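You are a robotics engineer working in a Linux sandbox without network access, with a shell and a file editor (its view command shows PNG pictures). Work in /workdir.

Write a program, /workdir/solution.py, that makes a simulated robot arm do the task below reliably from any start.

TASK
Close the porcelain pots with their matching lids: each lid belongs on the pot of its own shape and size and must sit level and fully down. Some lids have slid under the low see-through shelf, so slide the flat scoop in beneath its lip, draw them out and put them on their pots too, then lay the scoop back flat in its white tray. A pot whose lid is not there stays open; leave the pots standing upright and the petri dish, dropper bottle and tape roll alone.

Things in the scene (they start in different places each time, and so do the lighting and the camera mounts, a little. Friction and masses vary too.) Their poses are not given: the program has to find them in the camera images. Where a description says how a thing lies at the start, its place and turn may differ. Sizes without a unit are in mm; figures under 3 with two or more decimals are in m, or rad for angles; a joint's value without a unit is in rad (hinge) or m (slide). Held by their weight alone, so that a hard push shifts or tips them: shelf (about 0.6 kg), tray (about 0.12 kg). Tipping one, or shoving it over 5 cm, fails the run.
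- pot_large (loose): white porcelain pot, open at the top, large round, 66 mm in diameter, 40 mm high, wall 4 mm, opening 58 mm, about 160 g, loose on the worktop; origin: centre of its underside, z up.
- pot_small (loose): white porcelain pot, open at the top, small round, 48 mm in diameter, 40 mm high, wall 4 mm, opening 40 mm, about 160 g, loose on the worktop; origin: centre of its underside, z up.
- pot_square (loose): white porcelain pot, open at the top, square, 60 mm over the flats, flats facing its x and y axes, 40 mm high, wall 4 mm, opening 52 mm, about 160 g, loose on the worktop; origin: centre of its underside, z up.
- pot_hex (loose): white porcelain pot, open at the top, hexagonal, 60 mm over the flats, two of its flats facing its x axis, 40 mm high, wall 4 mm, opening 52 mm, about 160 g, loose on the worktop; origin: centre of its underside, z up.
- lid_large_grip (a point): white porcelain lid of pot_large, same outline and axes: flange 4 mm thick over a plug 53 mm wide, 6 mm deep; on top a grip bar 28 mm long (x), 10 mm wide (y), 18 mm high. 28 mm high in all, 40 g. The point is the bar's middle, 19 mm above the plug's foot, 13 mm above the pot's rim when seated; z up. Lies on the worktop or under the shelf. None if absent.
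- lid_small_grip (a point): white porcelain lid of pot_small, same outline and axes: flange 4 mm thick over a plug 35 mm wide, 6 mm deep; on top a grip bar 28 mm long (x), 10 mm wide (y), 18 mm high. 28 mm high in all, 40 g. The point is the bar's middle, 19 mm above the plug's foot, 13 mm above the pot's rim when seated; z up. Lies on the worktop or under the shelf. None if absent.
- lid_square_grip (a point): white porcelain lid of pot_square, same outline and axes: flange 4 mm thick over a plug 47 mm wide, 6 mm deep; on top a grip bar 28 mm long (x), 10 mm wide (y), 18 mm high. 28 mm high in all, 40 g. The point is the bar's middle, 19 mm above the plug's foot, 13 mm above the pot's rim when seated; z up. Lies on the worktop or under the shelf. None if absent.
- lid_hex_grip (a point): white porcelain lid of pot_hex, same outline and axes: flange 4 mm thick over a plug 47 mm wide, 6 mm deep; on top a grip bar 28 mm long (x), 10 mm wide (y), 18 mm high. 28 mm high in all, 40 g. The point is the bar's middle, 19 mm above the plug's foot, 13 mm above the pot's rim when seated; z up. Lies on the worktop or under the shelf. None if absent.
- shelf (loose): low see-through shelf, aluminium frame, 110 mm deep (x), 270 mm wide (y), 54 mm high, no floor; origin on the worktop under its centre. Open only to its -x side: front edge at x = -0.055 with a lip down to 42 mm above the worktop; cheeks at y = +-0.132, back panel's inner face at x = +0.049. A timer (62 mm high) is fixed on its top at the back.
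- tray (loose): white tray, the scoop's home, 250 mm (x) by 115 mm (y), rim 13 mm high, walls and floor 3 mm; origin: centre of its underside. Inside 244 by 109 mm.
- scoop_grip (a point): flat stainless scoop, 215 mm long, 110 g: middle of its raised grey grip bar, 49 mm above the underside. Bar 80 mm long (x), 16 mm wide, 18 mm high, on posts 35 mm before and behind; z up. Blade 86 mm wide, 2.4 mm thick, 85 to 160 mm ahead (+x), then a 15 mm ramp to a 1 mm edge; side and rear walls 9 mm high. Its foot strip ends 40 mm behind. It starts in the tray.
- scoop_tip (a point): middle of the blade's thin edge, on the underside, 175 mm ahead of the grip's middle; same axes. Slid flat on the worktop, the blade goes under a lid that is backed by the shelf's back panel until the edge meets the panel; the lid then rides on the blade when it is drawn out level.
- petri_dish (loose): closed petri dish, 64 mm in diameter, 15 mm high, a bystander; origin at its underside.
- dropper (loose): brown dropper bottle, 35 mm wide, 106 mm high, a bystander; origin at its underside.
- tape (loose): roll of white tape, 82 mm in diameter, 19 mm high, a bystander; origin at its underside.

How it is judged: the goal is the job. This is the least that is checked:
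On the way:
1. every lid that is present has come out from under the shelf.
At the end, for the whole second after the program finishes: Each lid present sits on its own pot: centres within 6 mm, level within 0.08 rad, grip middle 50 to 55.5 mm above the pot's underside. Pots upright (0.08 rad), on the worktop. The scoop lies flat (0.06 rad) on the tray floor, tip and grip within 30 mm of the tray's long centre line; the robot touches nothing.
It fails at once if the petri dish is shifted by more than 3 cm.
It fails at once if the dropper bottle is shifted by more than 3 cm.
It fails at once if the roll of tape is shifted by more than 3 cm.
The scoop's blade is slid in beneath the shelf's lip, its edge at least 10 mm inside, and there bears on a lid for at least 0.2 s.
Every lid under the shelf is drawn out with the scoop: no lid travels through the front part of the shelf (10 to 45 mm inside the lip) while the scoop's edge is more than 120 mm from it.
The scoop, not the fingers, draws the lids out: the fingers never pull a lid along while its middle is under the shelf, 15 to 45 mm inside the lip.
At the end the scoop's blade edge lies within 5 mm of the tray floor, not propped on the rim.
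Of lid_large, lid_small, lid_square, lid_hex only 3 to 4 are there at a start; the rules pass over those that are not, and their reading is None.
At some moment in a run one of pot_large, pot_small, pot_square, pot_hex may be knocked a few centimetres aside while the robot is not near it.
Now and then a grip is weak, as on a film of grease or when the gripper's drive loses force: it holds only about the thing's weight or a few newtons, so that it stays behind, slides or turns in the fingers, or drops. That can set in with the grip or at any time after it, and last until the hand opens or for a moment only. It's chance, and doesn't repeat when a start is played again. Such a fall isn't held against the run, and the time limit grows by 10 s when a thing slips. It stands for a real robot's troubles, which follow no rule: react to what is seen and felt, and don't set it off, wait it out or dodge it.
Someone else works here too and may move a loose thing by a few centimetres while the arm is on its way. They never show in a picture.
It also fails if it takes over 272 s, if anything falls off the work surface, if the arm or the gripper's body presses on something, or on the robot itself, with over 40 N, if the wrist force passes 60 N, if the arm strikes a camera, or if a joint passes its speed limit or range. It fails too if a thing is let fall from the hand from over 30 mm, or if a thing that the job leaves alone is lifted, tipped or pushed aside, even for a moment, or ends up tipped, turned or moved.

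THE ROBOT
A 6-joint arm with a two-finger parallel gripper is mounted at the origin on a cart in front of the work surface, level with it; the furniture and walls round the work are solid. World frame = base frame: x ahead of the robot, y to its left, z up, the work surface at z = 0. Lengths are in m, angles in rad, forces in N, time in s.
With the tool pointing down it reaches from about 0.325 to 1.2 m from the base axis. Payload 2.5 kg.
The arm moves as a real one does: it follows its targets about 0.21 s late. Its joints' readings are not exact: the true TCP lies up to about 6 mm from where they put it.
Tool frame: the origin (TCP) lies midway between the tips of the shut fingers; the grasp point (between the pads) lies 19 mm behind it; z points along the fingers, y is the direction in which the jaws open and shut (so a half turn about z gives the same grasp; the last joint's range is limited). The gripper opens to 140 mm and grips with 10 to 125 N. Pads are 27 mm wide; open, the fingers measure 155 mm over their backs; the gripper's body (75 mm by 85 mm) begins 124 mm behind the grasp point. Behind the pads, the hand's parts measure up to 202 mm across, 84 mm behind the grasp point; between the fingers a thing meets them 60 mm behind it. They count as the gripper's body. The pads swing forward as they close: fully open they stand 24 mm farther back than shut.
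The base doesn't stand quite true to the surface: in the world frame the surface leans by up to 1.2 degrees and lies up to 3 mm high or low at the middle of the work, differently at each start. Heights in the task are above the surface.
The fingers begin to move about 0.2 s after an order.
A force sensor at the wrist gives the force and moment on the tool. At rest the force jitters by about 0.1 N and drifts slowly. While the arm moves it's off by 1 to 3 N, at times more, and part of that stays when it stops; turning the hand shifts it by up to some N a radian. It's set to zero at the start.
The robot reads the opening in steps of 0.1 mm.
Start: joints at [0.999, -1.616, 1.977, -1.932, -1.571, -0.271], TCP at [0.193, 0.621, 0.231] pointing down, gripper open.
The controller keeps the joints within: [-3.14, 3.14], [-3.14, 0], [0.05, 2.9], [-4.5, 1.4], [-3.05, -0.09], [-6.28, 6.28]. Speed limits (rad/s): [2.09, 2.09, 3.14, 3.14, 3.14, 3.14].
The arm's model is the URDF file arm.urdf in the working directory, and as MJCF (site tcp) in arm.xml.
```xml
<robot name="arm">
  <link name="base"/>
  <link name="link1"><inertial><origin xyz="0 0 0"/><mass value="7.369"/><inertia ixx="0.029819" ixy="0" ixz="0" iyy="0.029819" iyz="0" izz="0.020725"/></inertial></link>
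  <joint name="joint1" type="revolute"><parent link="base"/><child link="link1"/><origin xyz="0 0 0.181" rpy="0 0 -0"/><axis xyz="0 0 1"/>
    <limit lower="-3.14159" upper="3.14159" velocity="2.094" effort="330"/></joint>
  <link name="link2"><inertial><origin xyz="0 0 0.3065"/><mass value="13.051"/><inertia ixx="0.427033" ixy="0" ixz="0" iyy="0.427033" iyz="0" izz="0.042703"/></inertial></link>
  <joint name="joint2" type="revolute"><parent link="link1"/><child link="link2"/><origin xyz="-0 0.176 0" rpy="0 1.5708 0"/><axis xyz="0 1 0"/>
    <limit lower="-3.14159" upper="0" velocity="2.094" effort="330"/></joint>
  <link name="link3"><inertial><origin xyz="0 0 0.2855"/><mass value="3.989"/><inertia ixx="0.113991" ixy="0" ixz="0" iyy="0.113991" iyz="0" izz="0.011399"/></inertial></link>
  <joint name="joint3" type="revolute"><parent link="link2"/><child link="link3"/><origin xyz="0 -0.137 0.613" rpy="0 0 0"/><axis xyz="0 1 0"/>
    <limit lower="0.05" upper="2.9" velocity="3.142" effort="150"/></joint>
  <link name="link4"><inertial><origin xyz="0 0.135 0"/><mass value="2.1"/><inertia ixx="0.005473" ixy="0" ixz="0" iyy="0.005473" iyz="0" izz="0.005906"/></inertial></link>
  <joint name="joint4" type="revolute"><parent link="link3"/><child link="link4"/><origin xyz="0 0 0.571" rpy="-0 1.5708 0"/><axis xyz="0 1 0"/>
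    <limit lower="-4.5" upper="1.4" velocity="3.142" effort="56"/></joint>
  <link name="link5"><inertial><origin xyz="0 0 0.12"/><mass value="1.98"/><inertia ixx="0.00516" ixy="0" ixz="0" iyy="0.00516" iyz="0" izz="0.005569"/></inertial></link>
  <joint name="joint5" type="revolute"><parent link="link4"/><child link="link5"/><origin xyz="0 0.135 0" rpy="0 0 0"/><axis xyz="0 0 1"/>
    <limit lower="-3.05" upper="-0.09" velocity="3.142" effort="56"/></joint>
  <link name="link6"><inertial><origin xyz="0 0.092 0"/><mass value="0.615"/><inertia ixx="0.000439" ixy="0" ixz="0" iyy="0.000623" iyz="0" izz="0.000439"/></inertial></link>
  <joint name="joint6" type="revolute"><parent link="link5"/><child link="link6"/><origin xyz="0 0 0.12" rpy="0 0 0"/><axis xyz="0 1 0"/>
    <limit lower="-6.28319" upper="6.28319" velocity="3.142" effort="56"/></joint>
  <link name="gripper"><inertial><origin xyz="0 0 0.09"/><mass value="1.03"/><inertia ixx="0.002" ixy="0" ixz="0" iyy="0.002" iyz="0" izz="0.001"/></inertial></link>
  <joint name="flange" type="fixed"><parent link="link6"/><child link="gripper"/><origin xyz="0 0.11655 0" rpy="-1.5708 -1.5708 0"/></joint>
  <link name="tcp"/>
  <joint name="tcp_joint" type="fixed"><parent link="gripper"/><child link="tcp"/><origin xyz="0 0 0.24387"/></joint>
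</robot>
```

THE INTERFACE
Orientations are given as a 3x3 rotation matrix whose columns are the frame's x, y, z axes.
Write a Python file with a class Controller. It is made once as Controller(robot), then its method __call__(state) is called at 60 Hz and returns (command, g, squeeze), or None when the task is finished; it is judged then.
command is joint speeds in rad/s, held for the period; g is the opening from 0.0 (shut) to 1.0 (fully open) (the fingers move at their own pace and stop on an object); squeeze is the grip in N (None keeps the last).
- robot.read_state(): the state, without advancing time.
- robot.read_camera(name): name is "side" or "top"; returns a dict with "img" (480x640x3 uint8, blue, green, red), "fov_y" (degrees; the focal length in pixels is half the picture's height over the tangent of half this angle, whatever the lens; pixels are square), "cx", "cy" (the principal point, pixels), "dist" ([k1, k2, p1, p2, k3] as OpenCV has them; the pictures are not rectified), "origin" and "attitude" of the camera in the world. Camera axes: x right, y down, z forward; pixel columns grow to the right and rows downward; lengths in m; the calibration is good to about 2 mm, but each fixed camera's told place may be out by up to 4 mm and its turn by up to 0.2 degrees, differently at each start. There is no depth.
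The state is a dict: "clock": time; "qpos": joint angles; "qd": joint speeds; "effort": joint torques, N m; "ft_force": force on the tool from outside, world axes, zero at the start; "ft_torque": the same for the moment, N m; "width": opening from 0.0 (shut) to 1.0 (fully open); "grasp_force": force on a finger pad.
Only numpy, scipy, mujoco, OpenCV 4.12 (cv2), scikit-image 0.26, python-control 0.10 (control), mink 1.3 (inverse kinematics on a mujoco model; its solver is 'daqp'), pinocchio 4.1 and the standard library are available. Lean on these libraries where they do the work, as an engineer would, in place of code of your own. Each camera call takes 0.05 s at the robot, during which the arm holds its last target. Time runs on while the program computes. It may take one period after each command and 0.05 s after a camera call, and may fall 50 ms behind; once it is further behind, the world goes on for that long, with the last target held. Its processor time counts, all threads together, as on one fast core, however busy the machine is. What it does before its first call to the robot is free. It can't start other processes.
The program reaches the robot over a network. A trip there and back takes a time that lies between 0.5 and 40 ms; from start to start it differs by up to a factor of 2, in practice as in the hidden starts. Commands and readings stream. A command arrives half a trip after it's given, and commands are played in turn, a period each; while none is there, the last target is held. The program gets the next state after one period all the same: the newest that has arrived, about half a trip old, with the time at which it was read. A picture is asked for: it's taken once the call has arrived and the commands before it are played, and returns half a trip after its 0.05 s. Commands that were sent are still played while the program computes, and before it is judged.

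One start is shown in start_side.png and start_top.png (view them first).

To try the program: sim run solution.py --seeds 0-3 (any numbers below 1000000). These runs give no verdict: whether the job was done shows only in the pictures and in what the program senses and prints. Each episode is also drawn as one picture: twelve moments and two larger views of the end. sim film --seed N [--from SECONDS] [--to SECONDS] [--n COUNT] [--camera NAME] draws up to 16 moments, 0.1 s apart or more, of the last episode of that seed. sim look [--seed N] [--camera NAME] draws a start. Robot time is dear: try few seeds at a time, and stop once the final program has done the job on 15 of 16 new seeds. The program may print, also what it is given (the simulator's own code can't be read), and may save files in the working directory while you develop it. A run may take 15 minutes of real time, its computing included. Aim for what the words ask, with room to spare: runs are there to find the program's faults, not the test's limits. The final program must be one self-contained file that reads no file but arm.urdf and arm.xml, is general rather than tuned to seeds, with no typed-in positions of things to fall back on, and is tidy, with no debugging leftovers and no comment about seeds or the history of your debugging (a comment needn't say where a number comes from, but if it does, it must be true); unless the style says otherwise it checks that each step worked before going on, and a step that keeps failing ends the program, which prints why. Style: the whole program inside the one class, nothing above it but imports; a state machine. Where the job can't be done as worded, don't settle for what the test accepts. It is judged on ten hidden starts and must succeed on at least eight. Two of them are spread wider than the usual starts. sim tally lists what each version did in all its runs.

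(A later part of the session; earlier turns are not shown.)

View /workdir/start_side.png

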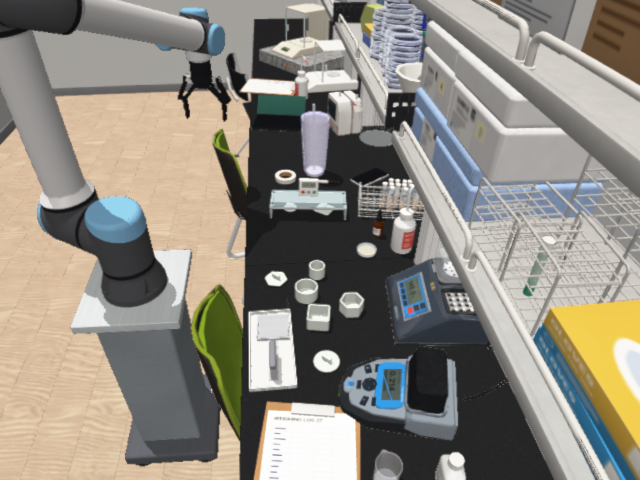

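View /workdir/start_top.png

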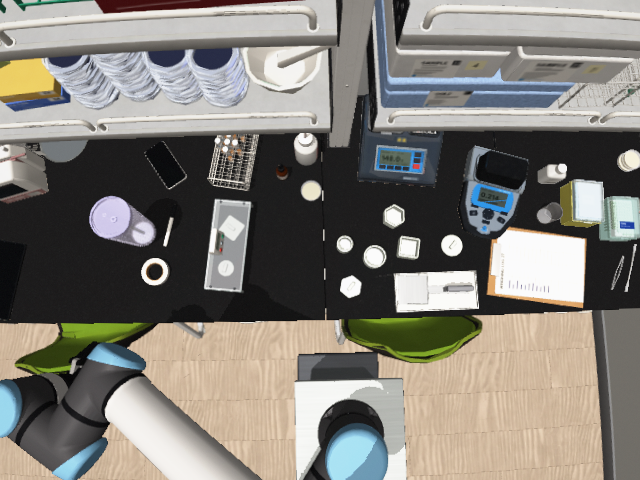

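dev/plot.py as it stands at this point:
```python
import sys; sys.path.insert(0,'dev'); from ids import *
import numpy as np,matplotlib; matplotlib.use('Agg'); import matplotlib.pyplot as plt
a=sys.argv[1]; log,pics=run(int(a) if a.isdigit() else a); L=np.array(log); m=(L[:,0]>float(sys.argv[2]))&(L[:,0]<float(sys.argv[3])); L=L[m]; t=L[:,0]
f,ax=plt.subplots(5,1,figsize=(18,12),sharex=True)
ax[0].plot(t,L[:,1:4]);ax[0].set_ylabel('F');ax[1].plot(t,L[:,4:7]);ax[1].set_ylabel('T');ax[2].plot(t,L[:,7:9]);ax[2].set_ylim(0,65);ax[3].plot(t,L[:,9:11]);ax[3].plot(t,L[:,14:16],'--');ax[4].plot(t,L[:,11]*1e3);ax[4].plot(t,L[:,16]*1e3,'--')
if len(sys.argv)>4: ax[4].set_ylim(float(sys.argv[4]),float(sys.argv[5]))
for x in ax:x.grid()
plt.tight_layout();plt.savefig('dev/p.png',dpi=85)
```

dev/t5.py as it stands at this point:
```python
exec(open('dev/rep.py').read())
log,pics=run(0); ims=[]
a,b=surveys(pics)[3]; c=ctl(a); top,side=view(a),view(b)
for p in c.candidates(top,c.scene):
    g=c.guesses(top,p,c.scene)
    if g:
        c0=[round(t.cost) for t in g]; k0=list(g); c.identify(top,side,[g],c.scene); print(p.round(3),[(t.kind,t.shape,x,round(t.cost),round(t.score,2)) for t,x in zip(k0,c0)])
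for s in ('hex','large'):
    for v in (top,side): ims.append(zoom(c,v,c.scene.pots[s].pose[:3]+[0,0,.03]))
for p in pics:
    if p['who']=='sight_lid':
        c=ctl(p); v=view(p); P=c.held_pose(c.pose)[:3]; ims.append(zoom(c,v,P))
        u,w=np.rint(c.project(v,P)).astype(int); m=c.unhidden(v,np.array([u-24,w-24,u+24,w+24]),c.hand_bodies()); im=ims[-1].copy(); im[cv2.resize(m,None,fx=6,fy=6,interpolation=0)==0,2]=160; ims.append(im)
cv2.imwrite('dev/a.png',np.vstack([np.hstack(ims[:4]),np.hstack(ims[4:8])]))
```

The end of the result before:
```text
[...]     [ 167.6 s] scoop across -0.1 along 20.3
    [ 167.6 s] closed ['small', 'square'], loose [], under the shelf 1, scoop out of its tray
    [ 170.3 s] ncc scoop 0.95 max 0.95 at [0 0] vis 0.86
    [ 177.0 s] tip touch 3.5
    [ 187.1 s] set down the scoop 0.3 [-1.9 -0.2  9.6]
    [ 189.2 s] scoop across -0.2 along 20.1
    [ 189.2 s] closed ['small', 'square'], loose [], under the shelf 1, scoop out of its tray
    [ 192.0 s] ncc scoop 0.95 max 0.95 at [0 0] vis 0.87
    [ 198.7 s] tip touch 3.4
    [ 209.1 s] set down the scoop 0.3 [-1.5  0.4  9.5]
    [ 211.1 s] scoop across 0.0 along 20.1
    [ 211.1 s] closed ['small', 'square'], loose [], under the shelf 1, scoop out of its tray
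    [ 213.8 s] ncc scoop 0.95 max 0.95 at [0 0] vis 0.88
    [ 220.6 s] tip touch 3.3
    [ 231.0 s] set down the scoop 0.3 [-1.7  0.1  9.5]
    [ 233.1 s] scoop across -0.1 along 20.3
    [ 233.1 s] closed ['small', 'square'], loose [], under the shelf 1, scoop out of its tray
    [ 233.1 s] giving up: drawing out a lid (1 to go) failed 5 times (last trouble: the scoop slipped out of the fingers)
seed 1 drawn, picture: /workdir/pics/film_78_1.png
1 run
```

```bash
cd /workdir; cat > dev/t6.py <<'E'
exec(open('dev/rep.py').read())
a=sys.argv[1]; log,pics=run(int(a) if a.isdigit() else a); ims=[]
for a,b in surveys(pics):
    if float(sys.argv[2])<a['t']<float(sys.argv[3]):
        c=ctl(a); P=c.outward(c.scene.shelf.pose,[-0.08,0,0])
        ims.append(np.hstack([zoom(c,view(a),P,60,5),zoom(c,view(b),P,60,5)]))
ims+=[ims[0]*0]*(len(ims)%2)
cv2.imwrite('dev/a.png',np.vstack([np.hstack(ims[i:i+2]) for i in range(0,len(ims),2)]))
E
python dev/t6.py 1 100 170; python dev/plot.py 1 108 145 30 45; cp dev/p.png dev/p2.png;  python dev/plot.py 1 43 90 0 100
```

View /workdir/dev/a.png

View /workdir/dev/p2.png

View /workdir/dev/p.png

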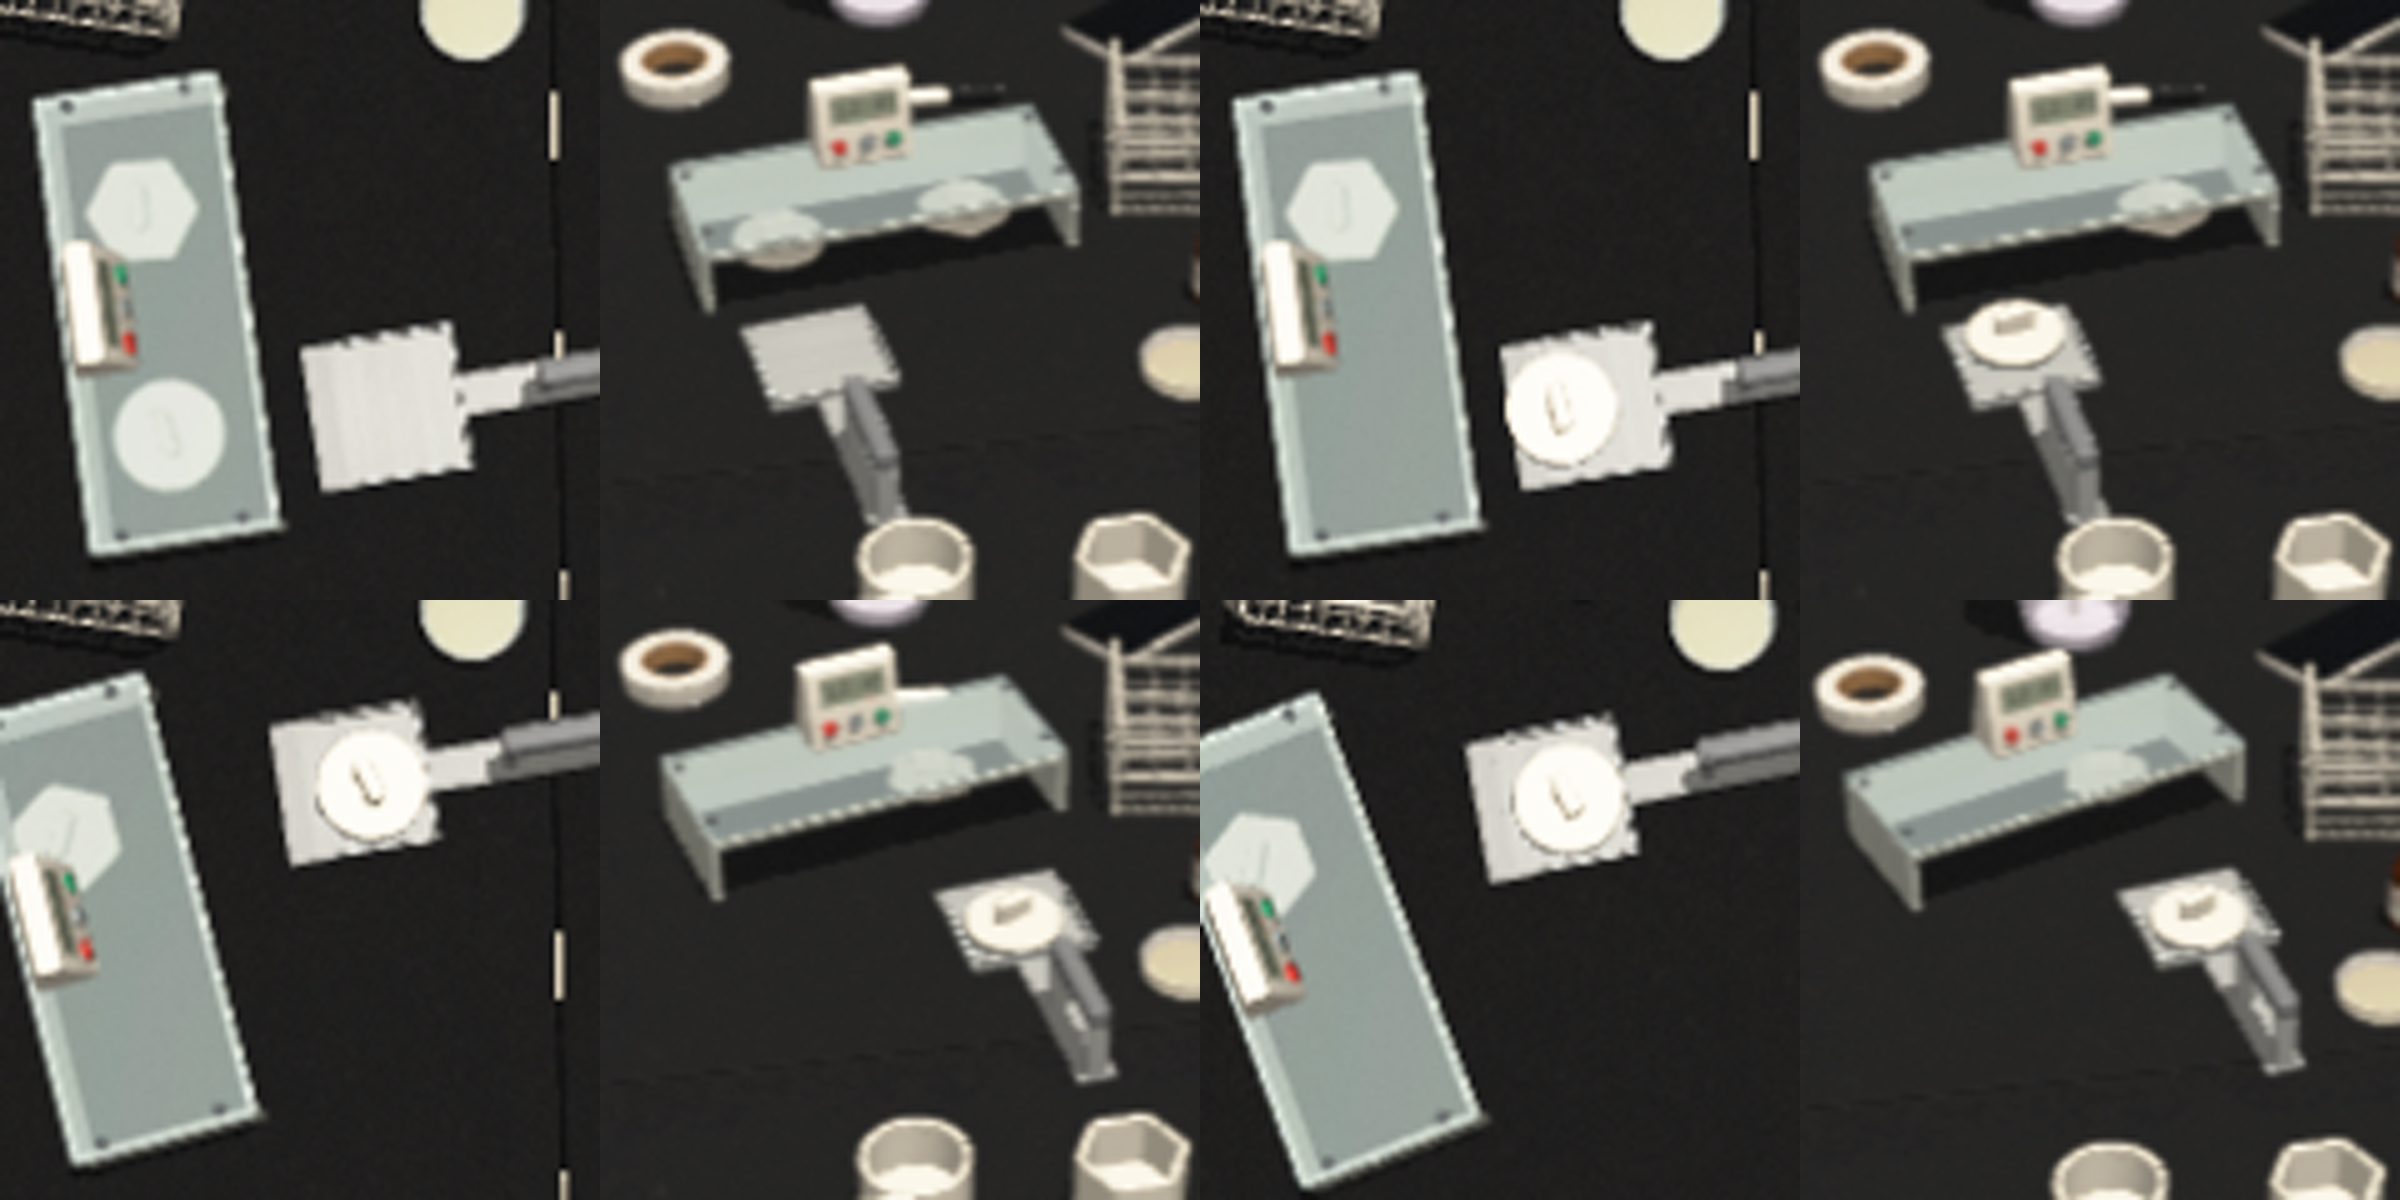

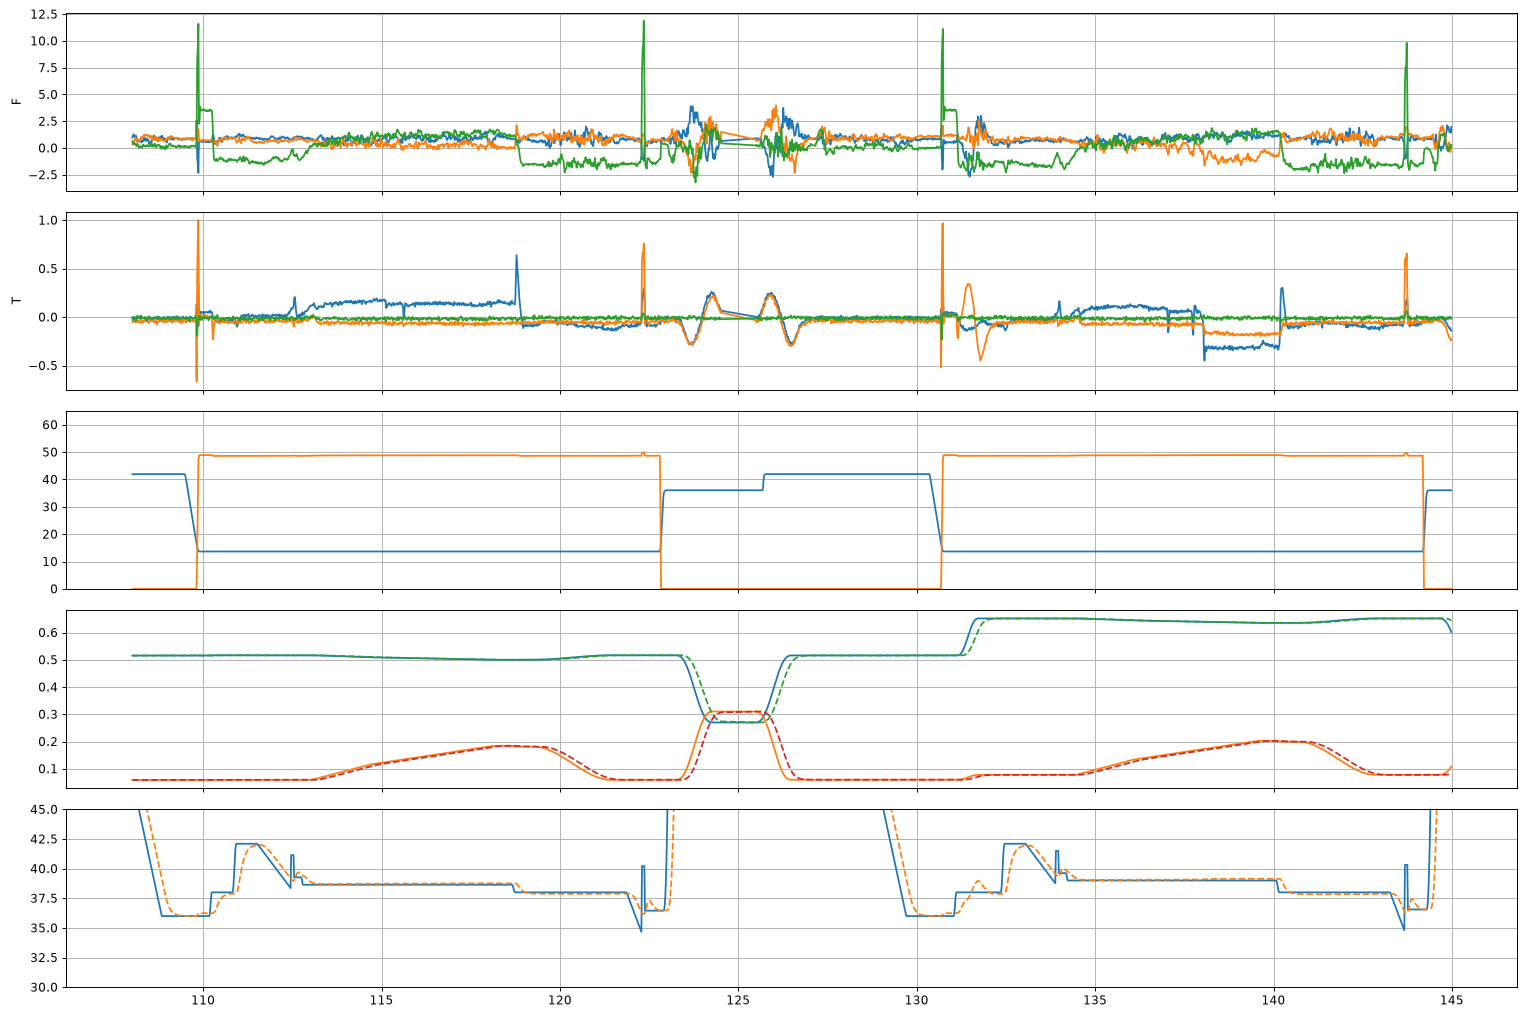

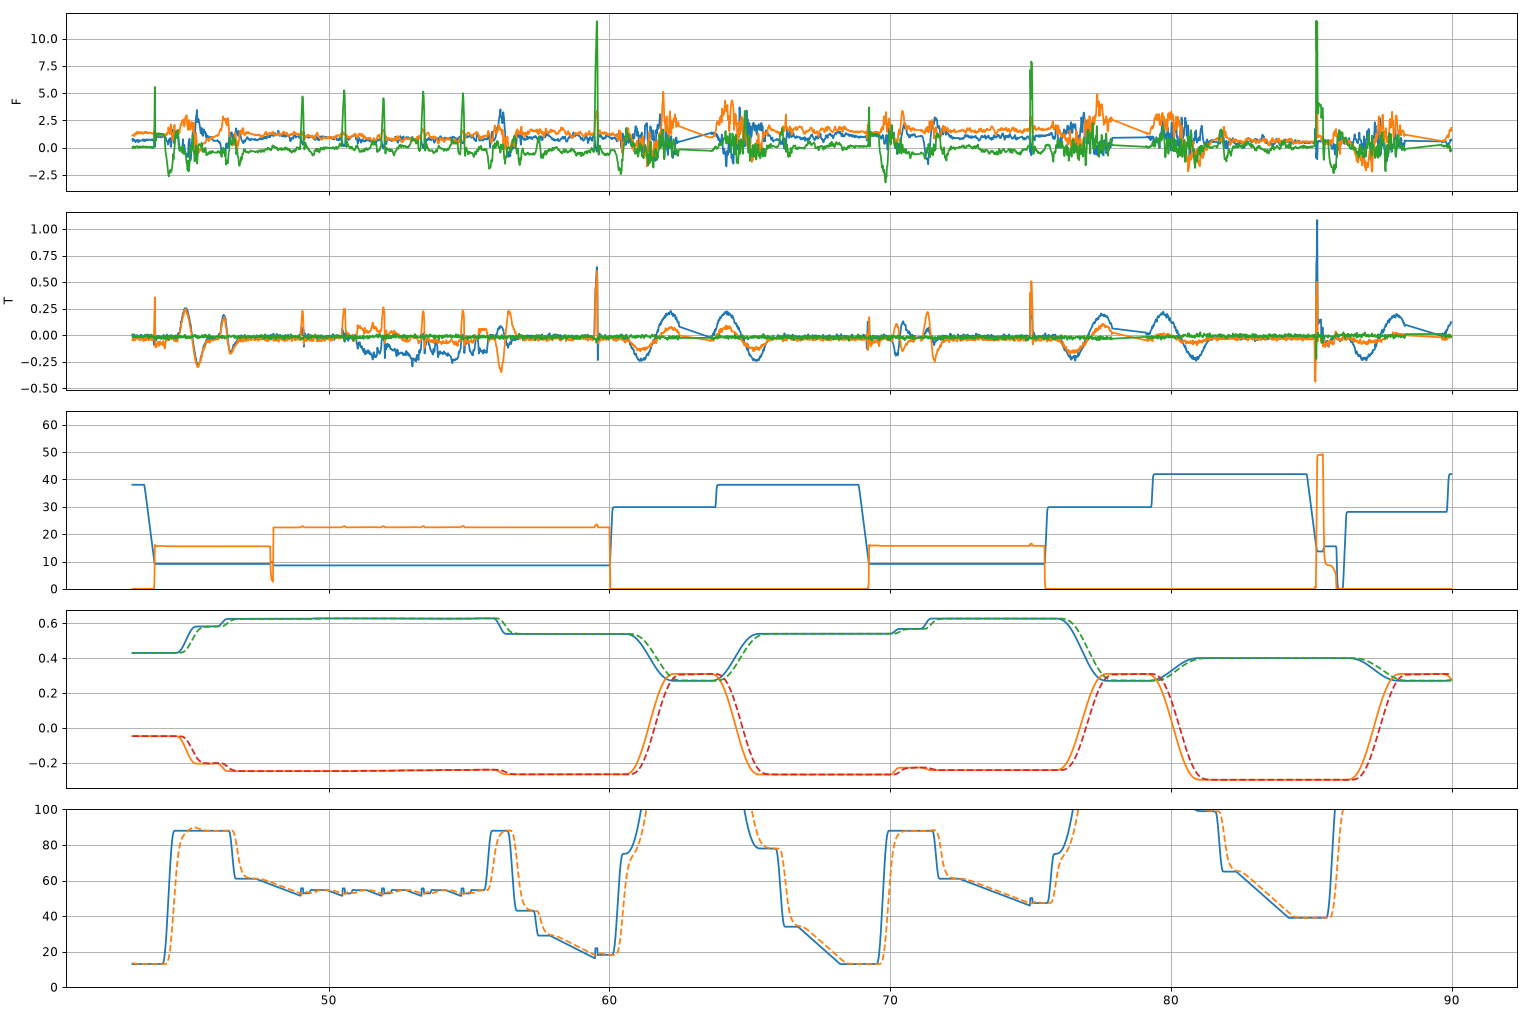

